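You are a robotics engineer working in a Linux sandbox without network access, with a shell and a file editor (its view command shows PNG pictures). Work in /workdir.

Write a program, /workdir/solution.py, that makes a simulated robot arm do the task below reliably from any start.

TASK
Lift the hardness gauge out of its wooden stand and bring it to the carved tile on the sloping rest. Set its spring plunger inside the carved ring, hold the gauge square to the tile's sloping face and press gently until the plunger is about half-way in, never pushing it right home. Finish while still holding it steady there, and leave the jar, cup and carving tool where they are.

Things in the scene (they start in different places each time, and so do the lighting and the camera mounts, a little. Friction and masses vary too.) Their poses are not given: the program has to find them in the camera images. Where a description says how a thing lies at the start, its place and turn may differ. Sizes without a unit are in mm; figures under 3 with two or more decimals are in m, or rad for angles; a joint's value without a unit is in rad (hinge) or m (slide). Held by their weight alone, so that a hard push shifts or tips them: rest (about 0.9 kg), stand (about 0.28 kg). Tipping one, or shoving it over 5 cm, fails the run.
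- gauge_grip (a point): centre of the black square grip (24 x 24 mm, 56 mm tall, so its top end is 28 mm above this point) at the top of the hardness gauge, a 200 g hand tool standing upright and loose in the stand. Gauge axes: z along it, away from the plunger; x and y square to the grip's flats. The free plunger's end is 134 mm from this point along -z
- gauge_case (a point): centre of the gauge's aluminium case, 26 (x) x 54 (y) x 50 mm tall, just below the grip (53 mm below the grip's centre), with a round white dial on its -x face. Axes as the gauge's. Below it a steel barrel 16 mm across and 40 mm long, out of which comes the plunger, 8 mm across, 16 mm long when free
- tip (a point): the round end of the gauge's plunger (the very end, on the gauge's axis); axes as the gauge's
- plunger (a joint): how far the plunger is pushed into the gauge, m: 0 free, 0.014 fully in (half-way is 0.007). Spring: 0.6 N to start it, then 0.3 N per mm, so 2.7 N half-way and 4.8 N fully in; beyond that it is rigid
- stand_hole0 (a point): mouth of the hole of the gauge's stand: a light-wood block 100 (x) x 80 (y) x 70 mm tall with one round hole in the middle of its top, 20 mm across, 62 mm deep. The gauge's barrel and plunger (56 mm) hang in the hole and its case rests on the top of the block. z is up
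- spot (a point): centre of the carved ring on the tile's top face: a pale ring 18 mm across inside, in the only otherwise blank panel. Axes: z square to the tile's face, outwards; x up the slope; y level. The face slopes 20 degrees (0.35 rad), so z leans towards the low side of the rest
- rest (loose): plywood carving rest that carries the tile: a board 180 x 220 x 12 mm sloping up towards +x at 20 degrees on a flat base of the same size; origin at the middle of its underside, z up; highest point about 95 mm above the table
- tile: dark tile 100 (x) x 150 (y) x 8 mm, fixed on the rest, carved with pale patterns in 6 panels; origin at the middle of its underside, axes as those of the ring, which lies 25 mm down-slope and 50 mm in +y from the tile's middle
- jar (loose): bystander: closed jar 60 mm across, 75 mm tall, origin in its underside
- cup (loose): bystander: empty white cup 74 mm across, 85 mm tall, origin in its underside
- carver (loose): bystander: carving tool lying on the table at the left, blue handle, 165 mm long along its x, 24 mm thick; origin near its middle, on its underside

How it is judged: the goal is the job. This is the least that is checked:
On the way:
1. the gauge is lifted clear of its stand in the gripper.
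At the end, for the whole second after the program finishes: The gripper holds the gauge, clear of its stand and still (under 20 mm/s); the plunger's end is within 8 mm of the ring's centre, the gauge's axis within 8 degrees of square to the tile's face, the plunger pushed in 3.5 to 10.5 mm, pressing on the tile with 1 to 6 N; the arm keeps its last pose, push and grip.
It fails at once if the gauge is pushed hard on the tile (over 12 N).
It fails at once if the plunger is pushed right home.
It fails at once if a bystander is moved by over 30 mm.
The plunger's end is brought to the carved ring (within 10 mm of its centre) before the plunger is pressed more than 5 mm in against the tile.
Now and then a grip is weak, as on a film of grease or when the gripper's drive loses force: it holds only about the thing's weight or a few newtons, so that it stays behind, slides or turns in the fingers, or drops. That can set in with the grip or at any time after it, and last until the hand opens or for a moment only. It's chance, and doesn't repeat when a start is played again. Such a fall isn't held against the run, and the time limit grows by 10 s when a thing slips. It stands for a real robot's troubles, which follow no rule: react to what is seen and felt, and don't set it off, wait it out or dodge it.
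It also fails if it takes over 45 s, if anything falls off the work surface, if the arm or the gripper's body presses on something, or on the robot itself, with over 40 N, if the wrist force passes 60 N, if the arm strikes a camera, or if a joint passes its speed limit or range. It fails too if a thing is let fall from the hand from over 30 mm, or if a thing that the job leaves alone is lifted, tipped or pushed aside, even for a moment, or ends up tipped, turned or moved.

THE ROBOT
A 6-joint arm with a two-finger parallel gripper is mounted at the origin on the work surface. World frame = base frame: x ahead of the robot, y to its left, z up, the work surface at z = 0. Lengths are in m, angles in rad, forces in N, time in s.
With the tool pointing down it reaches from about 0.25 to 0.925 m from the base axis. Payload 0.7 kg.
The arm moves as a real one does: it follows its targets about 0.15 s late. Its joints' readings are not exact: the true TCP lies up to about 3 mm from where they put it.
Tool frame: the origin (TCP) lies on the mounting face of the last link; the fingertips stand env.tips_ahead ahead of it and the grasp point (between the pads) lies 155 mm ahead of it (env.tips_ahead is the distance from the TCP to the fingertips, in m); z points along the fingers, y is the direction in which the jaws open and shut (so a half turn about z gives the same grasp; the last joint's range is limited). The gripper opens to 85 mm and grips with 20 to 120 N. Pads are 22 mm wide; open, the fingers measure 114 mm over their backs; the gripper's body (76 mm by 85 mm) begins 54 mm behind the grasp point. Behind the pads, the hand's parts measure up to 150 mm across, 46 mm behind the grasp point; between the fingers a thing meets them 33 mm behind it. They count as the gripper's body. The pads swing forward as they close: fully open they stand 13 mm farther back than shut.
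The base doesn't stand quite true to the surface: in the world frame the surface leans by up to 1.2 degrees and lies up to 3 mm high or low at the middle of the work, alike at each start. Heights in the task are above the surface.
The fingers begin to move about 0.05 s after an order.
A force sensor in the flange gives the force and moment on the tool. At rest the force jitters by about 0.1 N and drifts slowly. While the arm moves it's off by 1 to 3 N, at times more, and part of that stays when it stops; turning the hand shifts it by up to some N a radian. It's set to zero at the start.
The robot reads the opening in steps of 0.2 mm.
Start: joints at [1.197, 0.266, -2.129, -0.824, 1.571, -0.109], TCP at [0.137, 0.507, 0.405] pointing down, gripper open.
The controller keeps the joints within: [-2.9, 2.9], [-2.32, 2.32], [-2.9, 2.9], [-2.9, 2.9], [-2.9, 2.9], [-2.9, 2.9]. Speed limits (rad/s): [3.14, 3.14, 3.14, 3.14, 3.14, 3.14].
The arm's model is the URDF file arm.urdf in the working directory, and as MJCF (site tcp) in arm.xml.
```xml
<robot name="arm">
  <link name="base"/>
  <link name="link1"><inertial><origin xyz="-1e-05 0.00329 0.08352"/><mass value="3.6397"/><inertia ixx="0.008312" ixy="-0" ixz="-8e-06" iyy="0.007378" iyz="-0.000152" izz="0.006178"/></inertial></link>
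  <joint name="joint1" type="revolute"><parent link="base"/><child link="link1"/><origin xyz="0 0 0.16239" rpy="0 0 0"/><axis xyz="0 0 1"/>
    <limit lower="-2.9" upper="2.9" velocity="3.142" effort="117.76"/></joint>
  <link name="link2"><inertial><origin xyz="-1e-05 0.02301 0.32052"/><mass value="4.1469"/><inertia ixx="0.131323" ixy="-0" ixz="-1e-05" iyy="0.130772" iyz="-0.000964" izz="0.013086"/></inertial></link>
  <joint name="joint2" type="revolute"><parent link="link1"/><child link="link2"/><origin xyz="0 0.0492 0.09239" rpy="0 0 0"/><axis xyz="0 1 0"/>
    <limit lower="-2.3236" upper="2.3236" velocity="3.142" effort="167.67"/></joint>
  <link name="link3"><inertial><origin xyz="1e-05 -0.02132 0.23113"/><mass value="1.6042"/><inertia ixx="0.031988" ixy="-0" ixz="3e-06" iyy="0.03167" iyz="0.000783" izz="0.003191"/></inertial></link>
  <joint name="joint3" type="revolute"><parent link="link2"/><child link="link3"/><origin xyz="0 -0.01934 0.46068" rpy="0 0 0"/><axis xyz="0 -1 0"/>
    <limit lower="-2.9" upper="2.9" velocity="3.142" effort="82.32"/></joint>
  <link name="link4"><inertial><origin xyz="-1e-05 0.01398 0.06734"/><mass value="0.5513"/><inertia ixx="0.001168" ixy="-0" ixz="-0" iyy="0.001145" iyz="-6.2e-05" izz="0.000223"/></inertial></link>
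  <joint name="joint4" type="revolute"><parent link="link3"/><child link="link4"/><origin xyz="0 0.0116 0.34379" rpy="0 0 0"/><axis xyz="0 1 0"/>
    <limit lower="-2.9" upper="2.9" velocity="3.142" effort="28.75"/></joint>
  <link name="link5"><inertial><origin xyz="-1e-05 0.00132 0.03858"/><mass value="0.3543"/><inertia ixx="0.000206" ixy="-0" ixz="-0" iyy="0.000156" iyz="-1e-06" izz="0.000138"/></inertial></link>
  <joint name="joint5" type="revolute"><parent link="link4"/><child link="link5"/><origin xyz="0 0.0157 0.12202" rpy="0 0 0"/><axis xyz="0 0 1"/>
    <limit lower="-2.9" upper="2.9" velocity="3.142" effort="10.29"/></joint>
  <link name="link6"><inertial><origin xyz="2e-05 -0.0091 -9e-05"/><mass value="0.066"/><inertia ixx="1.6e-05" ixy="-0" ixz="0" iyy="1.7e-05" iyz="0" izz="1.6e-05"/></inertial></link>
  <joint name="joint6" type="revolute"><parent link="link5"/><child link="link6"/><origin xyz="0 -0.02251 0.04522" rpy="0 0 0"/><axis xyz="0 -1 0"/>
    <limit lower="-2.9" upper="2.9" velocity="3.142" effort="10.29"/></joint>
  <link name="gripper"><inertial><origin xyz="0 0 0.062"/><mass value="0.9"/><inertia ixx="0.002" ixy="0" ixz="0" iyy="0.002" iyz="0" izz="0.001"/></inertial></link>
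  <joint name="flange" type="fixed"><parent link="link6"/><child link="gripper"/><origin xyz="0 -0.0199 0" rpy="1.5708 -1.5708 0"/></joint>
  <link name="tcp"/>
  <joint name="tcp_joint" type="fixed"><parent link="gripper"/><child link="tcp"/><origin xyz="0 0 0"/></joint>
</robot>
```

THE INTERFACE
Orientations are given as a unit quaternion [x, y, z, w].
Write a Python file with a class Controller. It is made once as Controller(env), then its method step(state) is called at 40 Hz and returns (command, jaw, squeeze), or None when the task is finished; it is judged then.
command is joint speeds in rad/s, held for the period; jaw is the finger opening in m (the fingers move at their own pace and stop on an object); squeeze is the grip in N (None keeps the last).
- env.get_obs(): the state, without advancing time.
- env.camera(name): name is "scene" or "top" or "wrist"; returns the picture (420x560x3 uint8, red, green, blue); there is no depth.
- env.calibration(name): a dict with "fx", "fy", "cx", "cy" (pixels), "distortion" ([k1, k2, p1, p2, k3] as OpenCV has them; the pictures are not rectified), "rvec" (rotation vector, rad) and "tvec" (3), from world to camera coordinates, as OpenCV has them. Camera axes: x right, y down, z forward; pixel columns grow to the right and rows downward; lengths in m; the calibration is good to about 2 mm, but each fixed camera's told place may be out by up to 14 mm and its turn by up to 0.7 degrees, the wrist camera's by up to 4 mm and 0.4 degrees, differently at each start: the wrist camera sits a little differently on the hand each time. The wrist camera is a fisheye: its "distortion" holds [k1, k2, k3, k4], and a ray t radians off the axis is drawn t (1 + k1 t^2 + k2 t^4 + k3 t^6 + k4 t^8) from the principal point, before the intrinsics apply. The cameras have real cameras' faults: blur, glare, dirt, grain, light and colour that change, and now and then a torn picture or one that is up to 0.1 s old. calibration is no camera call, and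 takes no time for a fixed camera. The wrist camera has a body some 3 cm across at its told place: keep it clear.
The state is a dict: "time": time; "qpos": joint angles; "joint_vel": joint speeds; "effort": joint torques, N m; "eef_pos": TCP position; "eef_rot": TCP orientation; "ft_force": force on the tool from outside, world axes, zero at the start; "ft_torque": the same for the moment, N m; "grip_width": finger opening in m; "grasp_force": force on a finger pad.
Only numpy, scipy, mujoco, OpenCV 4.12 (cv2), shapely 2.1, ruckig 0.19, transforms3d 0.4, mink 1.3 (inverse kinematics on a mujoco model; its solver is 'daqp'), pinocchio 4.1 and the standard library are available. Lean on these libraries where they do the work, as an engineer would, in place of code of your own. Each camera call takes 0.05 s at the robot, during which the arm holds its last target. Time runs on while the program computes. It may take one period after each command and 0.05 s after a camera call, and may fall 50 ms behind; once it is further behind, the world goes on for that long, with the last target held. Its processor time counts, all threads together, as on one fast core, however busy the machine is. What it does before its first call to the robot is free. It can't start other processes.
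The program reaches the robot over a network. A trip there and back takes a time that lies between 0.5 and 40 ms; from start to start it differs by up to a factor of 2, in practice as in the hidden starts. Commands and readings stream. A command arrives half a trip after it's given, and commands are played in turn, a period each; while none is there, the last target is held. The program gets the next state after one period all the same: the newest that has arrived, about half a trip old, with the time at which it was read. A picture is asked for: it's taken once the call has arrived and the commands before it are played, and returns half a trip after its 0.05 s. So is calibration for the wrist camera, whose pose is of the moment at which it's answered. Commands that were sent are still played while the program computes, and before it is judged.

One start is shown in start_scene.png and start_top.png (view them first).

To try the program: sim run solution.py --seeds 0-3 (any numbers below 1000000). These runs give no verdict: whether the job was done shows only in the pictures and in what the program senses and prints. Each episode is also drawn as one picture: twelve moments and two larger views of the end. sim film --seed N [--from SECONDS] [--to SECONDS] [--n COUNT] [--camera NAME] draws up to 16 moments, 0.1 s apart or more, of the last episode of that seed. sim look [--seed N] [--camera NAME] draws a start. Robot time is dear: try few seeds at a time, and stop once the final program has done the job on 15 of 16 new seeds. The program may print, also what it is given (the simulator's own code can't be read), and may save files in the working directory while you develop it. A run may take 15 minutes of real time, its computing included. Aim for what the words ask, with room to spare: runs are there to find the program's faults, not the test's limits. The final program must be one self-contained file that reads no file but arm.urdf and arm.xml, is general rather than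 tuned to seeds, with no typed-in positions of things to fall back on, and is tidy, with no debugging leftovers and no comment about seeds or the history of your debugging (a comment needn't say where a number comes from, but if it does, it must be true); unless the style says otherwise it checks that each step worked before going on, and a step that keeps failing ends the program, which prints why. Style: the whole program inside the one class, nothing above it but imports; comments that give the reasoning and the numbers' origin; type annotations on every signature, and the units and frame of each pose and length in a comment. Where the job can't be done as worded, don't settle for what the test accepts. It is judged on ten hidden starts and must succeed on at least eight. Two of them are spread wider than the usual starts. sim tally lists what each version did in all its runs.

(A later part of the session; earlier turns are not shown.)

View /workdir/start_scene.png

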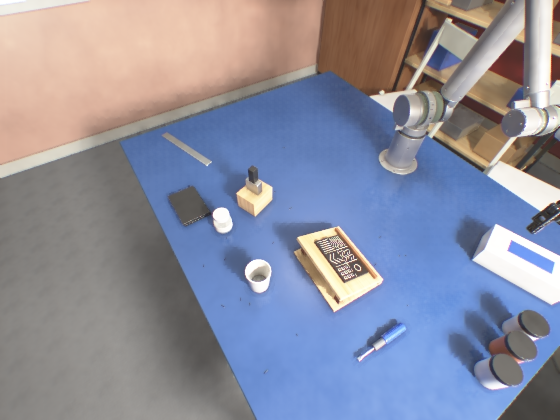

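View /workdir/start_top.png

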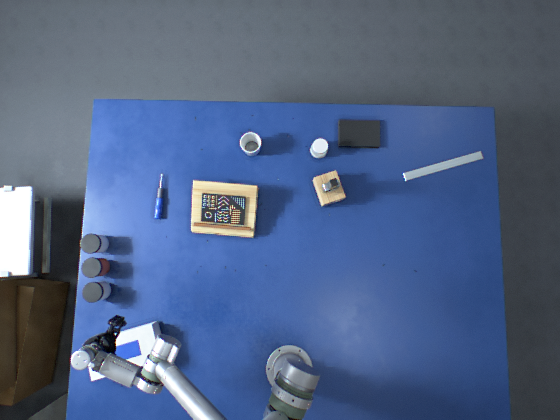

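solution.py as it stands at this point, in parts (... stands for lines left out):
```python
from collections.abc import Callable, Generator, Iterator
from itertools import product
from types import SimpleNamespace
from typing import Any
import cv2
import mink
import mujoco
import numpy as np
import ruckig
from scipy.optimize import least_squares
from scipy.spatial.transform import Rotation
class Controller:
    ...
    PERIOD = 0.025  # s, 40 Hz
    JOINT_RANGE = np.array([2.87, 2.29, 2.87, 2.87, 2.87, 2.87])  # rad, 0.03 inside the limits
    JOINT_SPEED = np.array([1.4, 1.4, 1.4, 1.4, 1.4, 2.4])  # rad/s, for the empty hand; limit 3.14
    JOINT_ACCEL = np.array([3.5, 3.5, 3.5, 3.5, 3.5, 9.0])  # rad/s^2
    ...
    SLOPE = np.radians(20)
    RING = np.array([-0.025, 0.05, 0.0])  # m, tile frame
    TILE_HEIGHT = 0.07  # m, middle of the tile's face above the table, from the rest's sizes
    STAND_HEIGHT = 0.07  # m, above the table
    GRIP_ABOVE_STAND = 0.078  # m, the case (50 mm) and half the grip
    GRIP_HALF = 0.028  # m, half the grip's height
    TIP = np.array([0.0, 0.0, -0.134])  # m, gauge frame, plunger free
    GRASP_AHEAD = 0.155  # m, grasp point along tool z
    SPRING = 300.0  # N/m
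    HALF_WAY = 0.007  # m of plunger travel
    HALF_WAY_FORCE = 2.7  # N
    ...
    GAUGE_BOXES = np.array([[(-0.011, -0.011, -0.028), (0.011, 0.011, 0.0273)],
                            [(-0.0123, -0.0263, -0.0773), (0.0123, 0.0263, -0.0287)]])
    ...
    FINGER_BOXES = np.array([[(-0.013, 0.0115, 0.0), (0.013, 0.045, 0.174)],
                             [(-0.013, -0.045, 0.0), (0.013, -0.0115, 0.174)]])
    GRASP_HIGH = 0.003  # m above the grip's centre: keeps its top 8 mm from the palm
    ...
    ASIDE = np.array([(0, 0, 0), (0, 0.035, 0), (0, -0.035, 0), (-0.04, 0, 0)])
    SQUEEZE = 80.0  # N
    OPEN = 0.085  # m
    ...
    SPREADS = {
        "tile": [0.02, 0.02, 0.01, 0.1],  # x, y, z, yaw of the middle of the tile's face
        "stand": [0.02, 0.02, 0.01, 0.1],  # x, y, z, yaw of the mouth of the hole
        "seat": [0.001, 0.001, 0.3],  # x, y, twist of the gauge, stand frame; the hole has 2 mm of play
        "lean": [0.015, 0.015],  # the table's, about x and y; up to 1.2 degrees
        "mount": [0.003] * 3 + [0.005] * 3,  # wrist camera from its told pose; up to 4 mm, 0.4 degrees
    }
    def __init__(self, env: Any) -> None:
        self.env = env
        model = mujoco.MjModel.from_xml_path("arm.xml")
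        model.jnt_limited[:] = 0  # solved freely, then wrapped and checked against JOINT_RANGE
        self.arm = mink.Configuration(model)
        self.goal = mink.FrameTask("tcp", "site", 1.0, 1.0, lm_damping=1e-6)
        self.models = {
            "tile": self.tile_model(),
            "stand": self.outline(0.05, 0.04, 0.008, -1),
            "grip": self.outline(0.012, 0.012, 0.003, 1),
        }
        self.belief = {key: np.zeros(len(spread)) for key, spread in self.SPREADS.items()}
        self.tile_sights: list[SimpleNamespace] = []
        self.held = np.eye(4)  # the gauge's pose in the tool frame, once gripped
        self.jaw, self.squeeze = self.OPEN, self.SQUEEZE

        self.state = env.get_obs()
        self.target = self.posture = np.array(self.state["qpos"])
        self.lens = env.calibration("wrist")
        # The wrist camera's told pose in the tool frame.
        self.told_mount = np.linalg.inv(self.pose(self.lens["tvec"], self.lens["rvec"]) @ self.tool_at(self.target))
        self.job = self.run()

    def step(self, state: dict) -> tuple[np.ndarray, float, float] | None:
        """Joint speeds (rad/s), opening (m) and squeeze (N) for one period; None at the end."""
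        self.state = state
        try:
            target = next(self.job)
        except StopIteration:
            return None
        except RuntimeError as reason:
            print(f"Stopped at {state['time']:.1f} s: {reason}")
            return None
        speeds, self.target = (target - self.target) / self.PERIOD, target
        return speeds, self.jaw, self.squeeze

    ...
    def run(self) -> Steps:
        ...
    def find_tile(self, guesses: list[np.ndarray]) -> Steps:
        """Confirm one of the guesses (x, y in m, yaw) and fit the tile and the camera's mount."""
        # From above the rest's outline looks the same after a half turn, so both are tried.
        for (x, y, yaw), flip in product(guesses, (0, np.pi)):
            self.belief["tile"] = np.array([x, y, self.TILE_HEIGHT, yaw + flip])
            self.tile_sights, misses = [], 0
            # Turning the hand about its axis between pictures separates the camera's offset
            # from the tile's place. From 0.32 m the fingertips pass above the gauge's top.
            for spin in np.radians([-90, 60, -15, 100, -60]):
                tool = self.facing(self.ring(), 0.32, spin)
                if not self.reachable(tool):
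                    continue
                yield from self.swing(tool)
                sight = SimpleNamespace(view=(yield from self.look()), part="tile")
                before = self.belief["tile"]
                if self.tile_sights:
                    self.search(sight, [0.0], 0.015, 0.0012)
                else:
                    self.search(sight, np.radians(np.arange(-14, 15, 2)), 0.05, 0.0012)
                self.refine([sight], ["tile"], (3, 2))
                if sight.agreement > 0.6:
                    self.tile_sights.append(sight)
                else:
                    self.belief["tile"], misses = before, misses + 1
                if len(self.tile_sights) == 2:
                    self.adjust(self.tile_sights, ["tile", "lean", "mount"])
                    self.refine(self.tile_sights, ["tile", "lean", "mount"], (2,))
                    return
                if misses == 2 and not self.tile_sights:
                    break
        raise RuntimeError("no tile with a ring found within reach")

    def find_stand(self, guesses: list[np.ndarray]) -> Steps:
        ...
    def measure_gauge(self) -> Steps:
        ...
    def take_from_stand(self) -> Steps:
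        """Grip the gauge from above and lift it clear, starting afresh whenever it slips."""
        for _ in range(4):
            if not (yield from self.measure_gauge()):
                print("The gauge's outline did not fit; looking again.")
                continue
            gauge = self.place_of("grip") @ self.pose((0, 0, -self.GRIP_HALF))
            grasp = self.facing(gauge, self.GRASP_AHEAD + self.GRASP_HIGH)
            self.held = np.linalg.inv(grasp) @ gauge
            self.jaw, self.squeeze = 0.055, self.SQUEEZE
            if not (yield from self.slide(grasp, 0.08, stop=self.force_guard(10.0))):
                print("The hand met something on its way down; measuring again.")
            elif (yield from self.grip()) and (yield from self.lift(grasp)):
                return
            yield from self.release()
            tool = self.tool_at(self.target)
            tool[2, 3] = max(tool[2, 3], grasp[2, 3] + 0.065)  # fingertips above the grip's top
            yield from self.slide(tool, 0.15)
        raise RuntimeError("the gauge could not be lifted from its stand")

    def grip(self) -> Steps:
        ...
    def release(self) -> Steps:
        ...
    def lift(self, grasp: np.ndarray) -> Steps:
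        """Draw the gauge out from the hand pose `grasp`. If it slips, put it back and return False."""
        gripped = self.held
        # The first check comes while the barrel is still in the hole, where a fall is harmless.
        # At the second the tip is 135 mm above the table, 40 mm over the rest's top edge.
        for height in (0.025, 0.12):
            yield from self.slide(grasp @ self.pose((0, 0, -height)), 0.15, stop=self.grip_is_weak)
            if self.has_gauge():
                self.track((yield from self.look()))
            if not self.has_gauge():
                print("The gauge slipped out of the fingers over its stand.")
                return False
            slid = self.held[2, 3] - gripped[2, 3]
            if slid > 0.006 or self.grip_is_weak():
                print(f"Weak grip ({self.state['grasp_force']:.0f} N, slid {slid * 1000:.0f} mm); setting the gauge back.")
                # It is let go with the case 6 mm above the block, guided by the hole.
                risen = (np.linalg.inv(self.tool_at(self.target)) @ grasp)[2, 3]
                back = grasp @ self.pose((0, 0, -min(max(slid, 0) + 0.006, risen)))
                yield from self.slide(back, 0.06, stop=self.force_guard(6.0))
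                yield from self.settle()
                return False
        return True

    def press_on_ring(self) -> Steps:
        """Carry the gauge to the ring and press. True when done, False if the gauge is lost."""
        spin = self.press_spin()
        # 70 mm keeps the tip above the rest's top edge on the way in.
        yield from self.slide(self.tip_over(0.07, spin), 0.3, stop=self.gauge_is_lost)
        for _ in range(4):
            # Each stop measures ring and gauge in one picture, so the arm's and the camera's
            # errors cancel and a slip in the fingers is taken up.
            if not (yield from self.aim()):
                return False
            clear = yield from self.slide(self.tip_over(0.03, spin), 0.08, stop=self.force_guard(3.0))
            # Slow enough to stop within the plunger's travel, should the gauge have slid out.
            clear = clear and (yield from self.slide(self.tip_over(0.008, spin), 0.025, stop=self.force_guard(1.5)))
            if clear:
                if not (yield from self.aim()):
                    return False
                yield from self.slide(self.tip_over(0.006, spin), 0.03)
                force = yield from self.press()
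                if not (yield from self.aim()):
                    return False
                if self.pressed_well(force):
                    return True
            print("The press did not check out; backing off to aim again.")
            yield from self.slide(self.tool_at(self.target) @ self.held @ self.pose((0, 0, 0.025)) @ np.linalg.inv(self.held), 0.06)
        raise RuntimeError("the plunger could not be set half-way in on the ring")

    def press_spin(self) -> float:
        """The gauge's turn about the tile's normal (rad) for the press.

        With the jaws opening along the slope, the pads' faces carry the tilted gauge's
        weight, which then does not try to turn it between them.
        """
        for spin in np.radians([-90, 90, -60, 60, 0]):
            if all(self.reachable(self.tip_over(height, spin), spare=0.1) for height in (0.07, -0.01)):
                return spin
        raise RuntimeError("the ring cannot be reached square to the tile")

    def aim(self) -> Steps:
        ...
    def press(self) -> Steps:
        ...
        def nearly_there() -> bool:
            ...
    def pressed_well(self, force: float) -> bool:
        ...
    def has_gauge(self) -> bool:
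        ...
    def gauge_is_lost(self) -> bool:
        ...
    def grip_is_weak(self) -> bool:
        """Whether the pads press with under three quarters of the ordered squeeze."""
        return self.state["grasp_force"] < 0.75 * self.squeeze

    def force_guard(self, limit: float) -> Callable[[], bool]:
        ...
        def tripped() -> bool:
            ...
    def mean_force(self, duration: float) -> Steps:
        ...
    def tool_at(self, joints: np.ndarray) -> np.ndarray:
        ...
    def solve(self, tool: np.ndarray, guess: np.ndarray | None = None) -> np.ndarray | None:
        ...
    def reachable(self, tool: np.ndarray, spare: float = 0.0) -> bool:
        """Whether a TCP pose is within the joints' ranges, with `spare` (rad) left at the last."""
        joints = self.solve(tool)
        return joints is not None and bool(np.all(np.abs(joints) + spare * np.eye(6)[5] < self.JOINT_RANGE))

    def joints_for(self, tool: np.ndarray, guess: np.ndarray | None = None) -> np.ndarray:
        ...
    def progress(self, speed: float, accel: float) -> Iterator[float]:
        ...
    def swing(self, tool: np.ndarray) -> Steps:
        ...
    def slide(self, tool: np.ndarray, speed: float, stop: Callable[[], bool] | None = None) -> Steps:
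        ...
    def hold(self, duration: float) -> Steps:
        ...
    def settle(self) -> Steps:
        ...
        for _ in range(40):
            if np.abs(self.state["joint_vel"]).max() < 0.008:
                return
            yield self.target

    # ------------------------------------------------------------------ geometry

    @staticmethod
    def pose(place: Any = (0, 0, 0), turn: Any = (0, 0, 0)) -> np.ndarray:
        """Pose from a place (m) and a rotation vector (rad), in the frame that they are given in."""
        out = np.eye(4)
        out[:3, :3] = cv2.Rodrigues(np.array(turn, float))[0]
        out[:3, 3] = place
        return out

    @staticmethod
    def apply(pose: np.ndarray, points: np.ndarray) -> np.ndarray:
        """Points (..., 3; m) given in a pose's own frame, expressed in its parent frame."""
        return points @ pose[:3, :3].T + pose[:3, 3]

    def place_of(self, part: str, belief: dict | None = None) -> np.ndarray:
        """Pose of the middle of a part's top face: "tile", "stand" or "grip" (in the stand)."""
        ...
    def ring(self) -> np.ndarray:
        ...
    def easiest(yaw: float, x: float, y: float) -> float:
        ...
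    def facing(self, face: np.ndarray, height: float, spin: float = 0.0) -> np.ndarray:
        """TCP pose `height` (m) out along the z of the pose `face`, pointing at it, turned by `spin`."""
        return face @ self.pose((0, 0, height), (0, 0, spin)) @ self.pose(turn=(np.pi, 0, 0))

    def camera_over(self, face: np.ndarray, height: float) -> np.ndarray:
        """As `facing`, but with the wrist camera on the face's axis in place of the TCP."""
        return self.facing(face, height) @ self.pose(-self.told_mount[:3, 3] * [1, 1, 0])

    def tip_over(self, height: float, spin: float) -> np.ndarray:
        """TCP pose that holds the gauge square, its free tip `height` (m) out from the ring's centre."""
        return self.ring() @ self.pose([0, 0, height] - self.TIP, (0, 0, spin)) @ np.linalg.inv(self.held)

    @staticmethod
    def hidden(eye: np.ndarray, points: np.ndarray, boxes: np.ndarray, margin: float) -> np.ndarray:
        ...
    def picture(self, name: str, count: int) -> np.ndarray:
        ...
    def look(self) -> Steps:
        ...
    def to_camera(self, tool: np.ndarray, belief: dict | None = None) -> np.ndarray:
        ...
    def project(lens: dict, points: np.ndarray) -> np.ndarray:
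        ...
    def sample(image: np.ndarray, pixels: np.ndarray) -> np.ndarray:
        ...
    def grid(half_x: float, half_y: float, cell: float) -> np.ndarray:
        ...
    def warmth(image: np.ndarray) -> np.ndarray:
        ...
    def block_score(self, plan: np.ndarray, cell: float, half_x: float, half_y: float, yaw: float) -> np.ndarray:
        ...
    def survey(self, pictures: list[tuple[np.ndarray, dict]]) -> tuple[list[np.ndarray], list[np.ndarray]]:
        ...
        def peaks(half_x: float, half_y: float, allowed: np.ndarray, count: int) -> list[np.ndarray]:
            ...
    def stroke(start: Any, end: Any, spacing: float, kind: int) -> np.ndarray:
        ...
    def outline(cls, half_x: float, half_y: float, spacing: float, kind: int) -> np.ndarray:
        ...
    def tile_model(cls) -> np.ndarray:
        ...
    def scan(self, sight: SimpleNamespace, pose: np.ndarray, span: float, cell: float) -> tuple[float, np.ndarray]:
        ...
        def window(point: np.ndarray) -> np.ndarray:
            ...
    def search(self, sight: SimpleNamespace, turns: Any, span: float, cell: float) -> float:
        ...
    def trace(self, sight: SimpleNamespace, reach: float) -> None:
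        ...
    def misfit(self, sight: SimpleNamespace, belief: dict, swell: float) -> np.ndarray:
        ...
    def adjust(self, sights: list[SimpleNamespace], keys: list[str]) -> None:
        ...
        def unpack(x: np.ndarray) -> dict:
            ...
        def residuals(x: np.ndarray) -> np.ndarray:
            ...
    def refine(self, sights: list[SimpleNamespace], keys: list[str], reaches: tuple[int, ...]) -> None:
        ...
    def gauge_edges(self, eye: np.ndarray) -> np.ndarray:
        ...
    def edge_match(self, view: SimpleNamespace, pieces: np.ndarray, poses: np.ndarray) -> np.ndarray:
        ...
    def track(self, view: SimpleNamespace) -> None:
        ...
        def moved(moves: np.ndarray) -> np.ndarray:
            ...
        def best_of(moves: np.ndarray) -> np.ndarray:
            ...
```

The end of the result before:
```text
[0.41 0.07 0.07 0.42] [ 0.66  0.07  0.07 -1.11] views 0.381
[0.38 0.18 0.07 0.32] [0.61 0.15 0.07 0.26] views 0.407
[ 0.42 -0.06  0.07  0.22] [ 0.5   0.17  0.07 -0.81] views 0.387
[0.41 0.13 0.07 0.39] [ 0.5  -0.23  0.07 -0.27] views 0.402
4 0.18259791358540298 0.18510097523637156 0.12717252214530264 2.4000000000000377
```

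```bash
cd /workdir; cat > dev/t5.py <<'E'
exec(open('dev/t4.py').read().split('rng=')[0])
c.held=c.pose((0,0,.158),(np.pi,0,0))
for x in (.36,.38,.40,.42,.44):
    c.belief['tile']=np.array([x,-.05,.07,0]);print(x,np.hypot(*c.ring()[:2,3]).round(3),[None if q is None else q[1:4].round(2).tolist() for q in [c.solve(T) for T in (c.facing(c.ring(),.32,-1.57),c.tip_over(.07,-1.57),c.tip_over(-.007,-1.57))]])
E
python dev/t5.py; for s in $(seq 100 159); do sim look --seed $s --camera top; done | awk '{print $2}' > looks.txt
cat > dev/t6.py <<'E'
exec(open('dev/t4.py').read().split('rng=')[0])
import glob
k=d['top'][1];out=[];ims=[]
for f in open('looks.txt').read().split():
    im=cv2.imread(f);p=(im[...,::-1].astype(np.float32),k)
    R,S=c.survey([p,p]);out.append([*R[0],*S[0]])
    for g,col in ((R[0],(0,0,255)),(S[0],(0,255,0))):
        u=c.project(k,c.apply(c.pose(k['tvec'],k['rvec']),np.array([[*g[:2],.055]])))[0];cv2.circle(im,tuple(u.astype(int)),4,col,-1)
    ims.append(cv2.resize(im[100:310,130:450],None,fx=.6,fy=.6))
out=np.array(out);print(out.min(0),out.max(0));print(np.sort(np.hypot(out[:,0],out[:,1])))
cv2.imwrite('m.png',np.vstack([np.hstack(ims[i:i+10]) for i in range(0,60,10)]))
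E
python dev/t6.py
```

View /workdir/m.png

```text
0.36 0.337 [None, [-0.21, -2.97, -1.52], None]
0.38 0.357 [None, [-0.12, -2.94, -1.58], None]
0.4 0.377 [[0.42, -3.02, -2.21], [-0.06, -2.9, -1.62], None]
0.42 0.397 [[0.36, -2.94, -2.07], [-0.01, -2.86, -1.63], [0.68, -2.97, -2.43]]
0.44 0.417 [[0.34, -2.87, -1.99], [0.04, -2.82, -1.63], [0.6, -2.89, -2.26]]
[ 0.37 -0.34 -0.52  0.4  -0.32 -0.52] [0.68 0.34 0.52 0.67 0.33 0.87]
[0.43 0.44 0.45 0.45 0.47 0.47 0.47 0.47 0.48 0.48 0.48 0.49 0.49 0.5
 0.5  0.5  0.51 0.51 0.51 0.52 0.52 0.52 0.53 0.53 0.53 0.53 0.53 0.54
 0.54 0.54 0.55 0.56 0.56 0.57 0.59 0.59 0.59 0.59 0.59 0.6  0.6  0.61
 0.61 0.61 0.61 0.61 0.62 0.62 0.62 0.64 0.64 0.65 0.65 0.65 0.66 0.68
 0.69 0.69 0.7  0.71]
```

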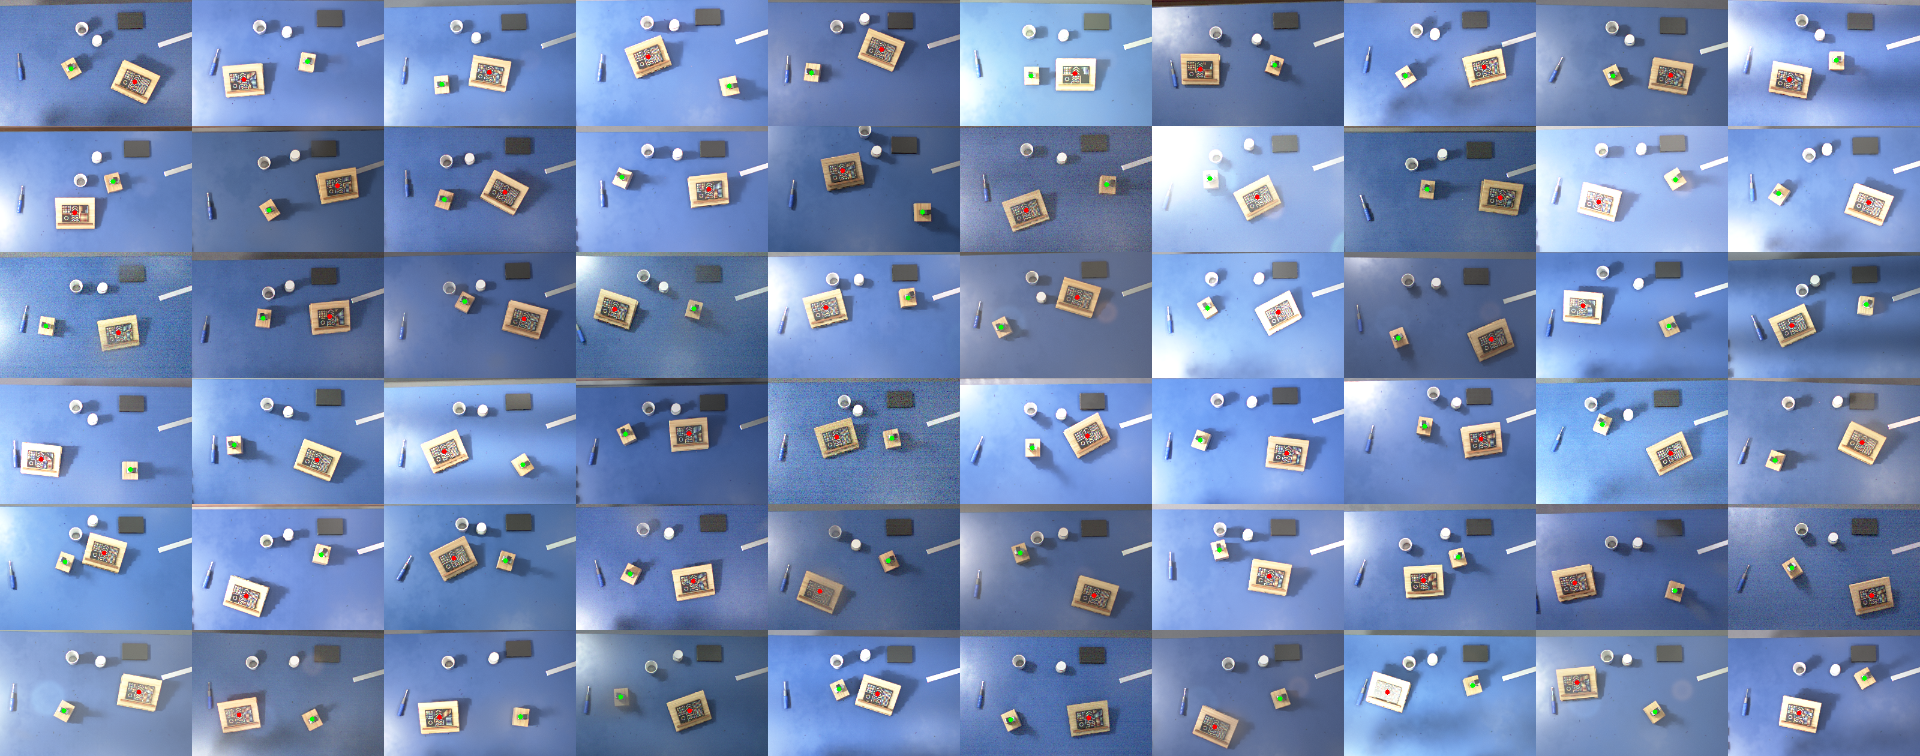

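```bash
cd /workdir; cat > dev/edit.py <<'E'
s=open('solution.py').read()
def rep(a,b):
    global s
    assert s.count(a)==1,(s.count(a),a); s=s.replace(a,b)
def between(a,b,new):
    global s
    i=s.index(a);j=s.index(b,i);s=s[:i]+new+s[j:]
def save(): open('solution.py','w').write(s)
E
python - <<'E'
exec(open('dev/edit.py').read())
rep('''            # from the tile's place. From 0.32 m the fingertips pass above the gauge's top.''','''            # from the tile's place. From 0.31 m the fingertips pass above the gauge's top.''')
rep('''tool = self.facing(self.ring(), 0.32, spin)''','''tool = self.facing(self.pose(self.ring()[:3, 3], (0, 0, yaw + flip)), 0.31, spin)''')
rep('''        for _ in range(4):
            if not (yield from self.measure_gauge()):
                print("The gauge's outline did not fit; looking again.")
                continue
            gauge = self.place_of("grip") @ self.pose((0, 0, -self.GRIP_HALF))
            grasp = self.facing(gauge, self.GRASP_AHEAD + self.GRASP_HIGH)
            self.held = np.linalg.inv(grasp) @ gauge
            self.jaw, self.squeeze = 0.055, self.SQUEEZE
''','''        # If the tile is so near the base that the elbow cannot fold enough to point the hand
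        # squarely at it, a grasp that leans keeps the hand nearer upright for the press.
        slant = 0.0 if self.press_spin(self.in_hand(0.0)) is not None else np.radians(18)
        for _ in range(4):
            if not (yield from self.measure_gauge()):
                print("The gauge's outline did not fit; looking again.")
                continue
            self.held = self.in_hand(slant)
            grasp = self.place_of("grip") @ self.pose((0, 0, -self.GRIP_HALF)) @ np.linalg.inv(self.held)
            self.jaw = 0.055
            if slant:
                yield from self.slide(self.raised(grasp, 0.06), 0.2)
''')
rep('''            tool = self.tool_at(self.target)
            tool[2, 3] = max(tool[2, 3], grasp[2, 3] + 0.065)  # fingertips above the grip's top
            yield from self.slide(tool, 0.15)
''','''            yield from self.slide(self.raised(grasp, max(0.065, self.risen(grasp))), 0.15)  # fingertips over the grip
''')
rep('self.slide(grasp @ self.pose((0, 0, -height)), 0.15','self.slide(self.raised(grasp, height), 0.15')
rep('''                risen = (np.linalg.inv(self.tool_at(self.target)) @ grasp)[2, 3]
                back = grasp @ self.pose((0, 0, -min(max(slid, 0) + 0.006, risen)))
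''','''                back = self.raised(grasp, min(max(slid, 0) + 0.006, self.risen(grasp)))
''')
rep('slid = self.held[2, 3] - gripped[2, 3]','slid = (np.linalg.inv(self.held) @ gripped)[2, 3]')
rep('''        spin = self.press_spin()
''','''        spin = self.press_spin(self.held)
        if spin is None:
            raise RuntimeError("the ring cannot be reached square to the tile")
''')
between('    def press_spin','    def aim','''    def press_spin(self, held: np.ndarray) -> float | None:
        """A reachable turn (rad) of the gauge about the tile's normal, for its pose in the tool frame.

        A quarter turn is best for a straight grasp: the pads' faces then carry the tilted
        gauge's weight, which does not try to swing it between them. A slanted grasp keeps
        the hand most upright with no turn.
        """
        straight = abs(held[0, 2]) < 0.15
        for spin in np.radians([-90, 90, -60, 60, 0] if straight else [0, -40, 40, -90, 90]):
            if all(self.reachable(self.tip_over(height, spin, held), spare=0.04) for height in (0.07, -0.014)):
                return spin
        return None

''')
between('    def tip_over','    @staticmethod\n    def hidden','''    def in_hand(self, slant: float) -> np.ndarray:
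        """The gauge's pose in the tool frame for a grasp with its tip slanted (rad) to the camera's side."""
        turned = self.pose((0, 0, self.GRASP_AHEAD), (0, slant, 0)) @ self.pose(turn=(np.pi, 0, 0))
        return turned @ self.pose((0, 0, -self.GRASP_HIGH))

    def tip_over(self, height: float, spin: float, held: np.ndarray | None = None) -> np.ndarray:
        """TCP pose that holds the gauge square, its free tip `height` (m) out from the ring's centre."""
        gauge = self.ring() @ self.pose([0, 0, height] - self.TIP, (0, 0, spin))
        return gauge @ np.linalg.inv(self.held if held is None else held)

    def raised(self, tool: np.ndarray, height: float) -> np.ndarray:
        """A pose moved up by `height` (m), square to the table."""
        return self.pose(height * self.place_of("stand")[:3, 2]) @ tool

    def risen(self, tool: np.ndarray) -> float:
        """How far (m) the TCP's target is above a pose."""
        return self.tool_at(self.target)[2, 3] - tool[2, 3]

''')
rep('''with `spare` (rad) left at the last."""''','''with `spare` (rad) to spare."""''')
rep('np.abs(joints) + spare * np.eye(6)[5] <','np.abs(joints) + spare <')
rep('''            yield from self.slide(self.tool_at(self.target) @ self.held @ self.pose((0, 0, 0.025)) @ np.linalg.inv(self.held), 0.06)''','''            yield from self.slide(self.pose(0.025 * self.ring()[:3, 2]) @ self.tool_at(self.target), 0.06)''')
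rep("self.jaw, self.squeeze = self.OPEN, self.SQUEEZE","self.jaw = self.OPEN")
rep("return speeds, self.jaw, self.squeeze","return speeds, self.jaw, self.SQUEEZE")
rep("0.75 * self.squeeze","0.75 * self.SQUEEZE")
save()
E
cat > dev/inj.py <<'E'


Logged = Controller
class Controller(Logged):
    done=False
    def press_on_ring(self):
        if self.done: return (yield from super().press_on_ring())
        self.done=True
        mode=int(abs(self.belief['tile'][0])*100)%2 if MODE is None else MODE
        print('inject',mode)
        if mode==0:
            yield from self.slide(self.tip_over(.07,self.press_spin(self.held)),.3)
            yield from self.slide(self.tip_over(.012,self.press_spin(self.held)),.1)
        else:
            T=self.tool_at(self.target);p=(self.belief['tile'][:2]+self.belief['stand'][:2])/2-[.16,0]
            p*=max(1,.42/np.hypot(*p))
            G=self.pose((*p,.134+.135),(0,0,0))@self.pose(turn=(.12*np.sin(p[1]*300),.15*np.cos(p[1]*300),0))
            yield from self.slide(G@np.linalg.inv(self.held),.3)
            yield from self.slide(self.raised(G,-.12)@np.linalg.inv(self.held),.2)
        self.jaw=.085
        yield from self.hold(.6)
        return False
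    def run(self):
        try: yield from super().run()
        except RuntimeError as e:
            print(e)
            if not hasattr(self,'recover'):
                T=self.tool_at(self.target);p=self.apply(T@self.held,self.TIP)
                yield from self.slide(self.raised(T,.1),.2)
                for d in (-.05,.03):
                    yield from self.swing(self.camera_over(self.pose((p[0]+d,p[1],0)),.42)); yield from self.look()
E
(cat solution.py dev/wrap.py; echo MODE=0; cat dev/inj.py) > dev/drop0.py;(cat solution.py dev/wrap.py; echo MODE=1; cat dev/inj.py) > dev/drop1.py; mkdir -p old; mv data/r_* old/; sim run dev/drop0.py --seeds 10,20 ; sim run dev/drop1.py --seeds 21,22
python - <<'E'
import glob,pickle,cv2,numpy as np
cv2.imwrite('m.png',np.vstack([np.hstack([s[2][...,::-1] for s in pickle.load(open(f,'rb'))[0][-2:]]) for f in glob.glob('data/r_*')]))
E
```

View /workdir/m.png

```text
seed 10: ran (22.28 s, 0.57 s of it while the program computed)
  peaks (forces smoothed over 0.04 s; joint_speed as a share of its limit): {'wrist_N': 5.35, 'joint_speed': 0.74}
  printed:
    id 479_-280_126
      9.0 measure_gauge [1.   0.96 0.7  0.67 1.   0.96]
      11.8 tip [ -2.   0. 295.] swing 0.8 pad 79
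      13.4 tip [ -1.6   0.  296.5] swing 0.3 pad 79
    inject 0
    the gauge was dropped
seed 20: ran (22.33 s, 0.54 s of it while the program computed)
  peaks (forces smoothed over 0.04 s; joint_speed as a share of its limit): {'wrist_N': 5.98, 'joint_speed': 0.74}
  printed:
    id 437_119_-119
      8.5 measure_gauge [1.   1.   0.68 1.   1.   0.95]
      11.4 tip [ -2.9   0.  293. ] swing 0.5 pad 79
      12.9 tip [ -2.8   0.  294. ] swing 0.3 pad 79
    inject 0
    the gauge was dropped
seed 10 drawn, picture: /workdir/pics/film_17_10.png
seed 20 drawn, picture: /workdir/pics/film_17_20.png
2 run
seed 21: ran (21.93 s, 0.64 s of it while the program computed)
  peaks (forces smoothed over 0.04 s; joint_speed as a share of its limit): {'wrist_N': 5.29, 'joint_speed': 0.74}
  printed:
    id 633_-252_245
      9.1 measure_gauge [1.   1.   0.8  1.   1.   0.96]
      12.1 tip [ -1.5   0.  291.5] swing 0.8 pad 80
      13.6 tip [ -1.4   0.  291.5] swing 0.5 pad 80
    inject 1
    the gauge was dropped
seed 22: ran (21.04 s, 0.58 s of it while the program computed)
  peaks (forces smoothed over 0.04 s; joint_speed as a share of its limit): {'wrist_N': 4.78, 'joint_speed': 0.74}
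  printed:
    id 549_231_-161
      8.3 measure_gauge [1.   0.93 0.9  0.71 0.92 0.97]
      11.3 tip [ -2.3   0.  291.5] swing 1.0 pad 79
      12.8 tip [ -1.3   0.  292. ] swing 0.3 pad 79
    inject 1
    the gauge was dropped
seed 21 drawn, picture: /workdir/pics/film_19_21.png
seed 22 drawn, picture: /workdir/pics/film_19_22.png
2 run
```

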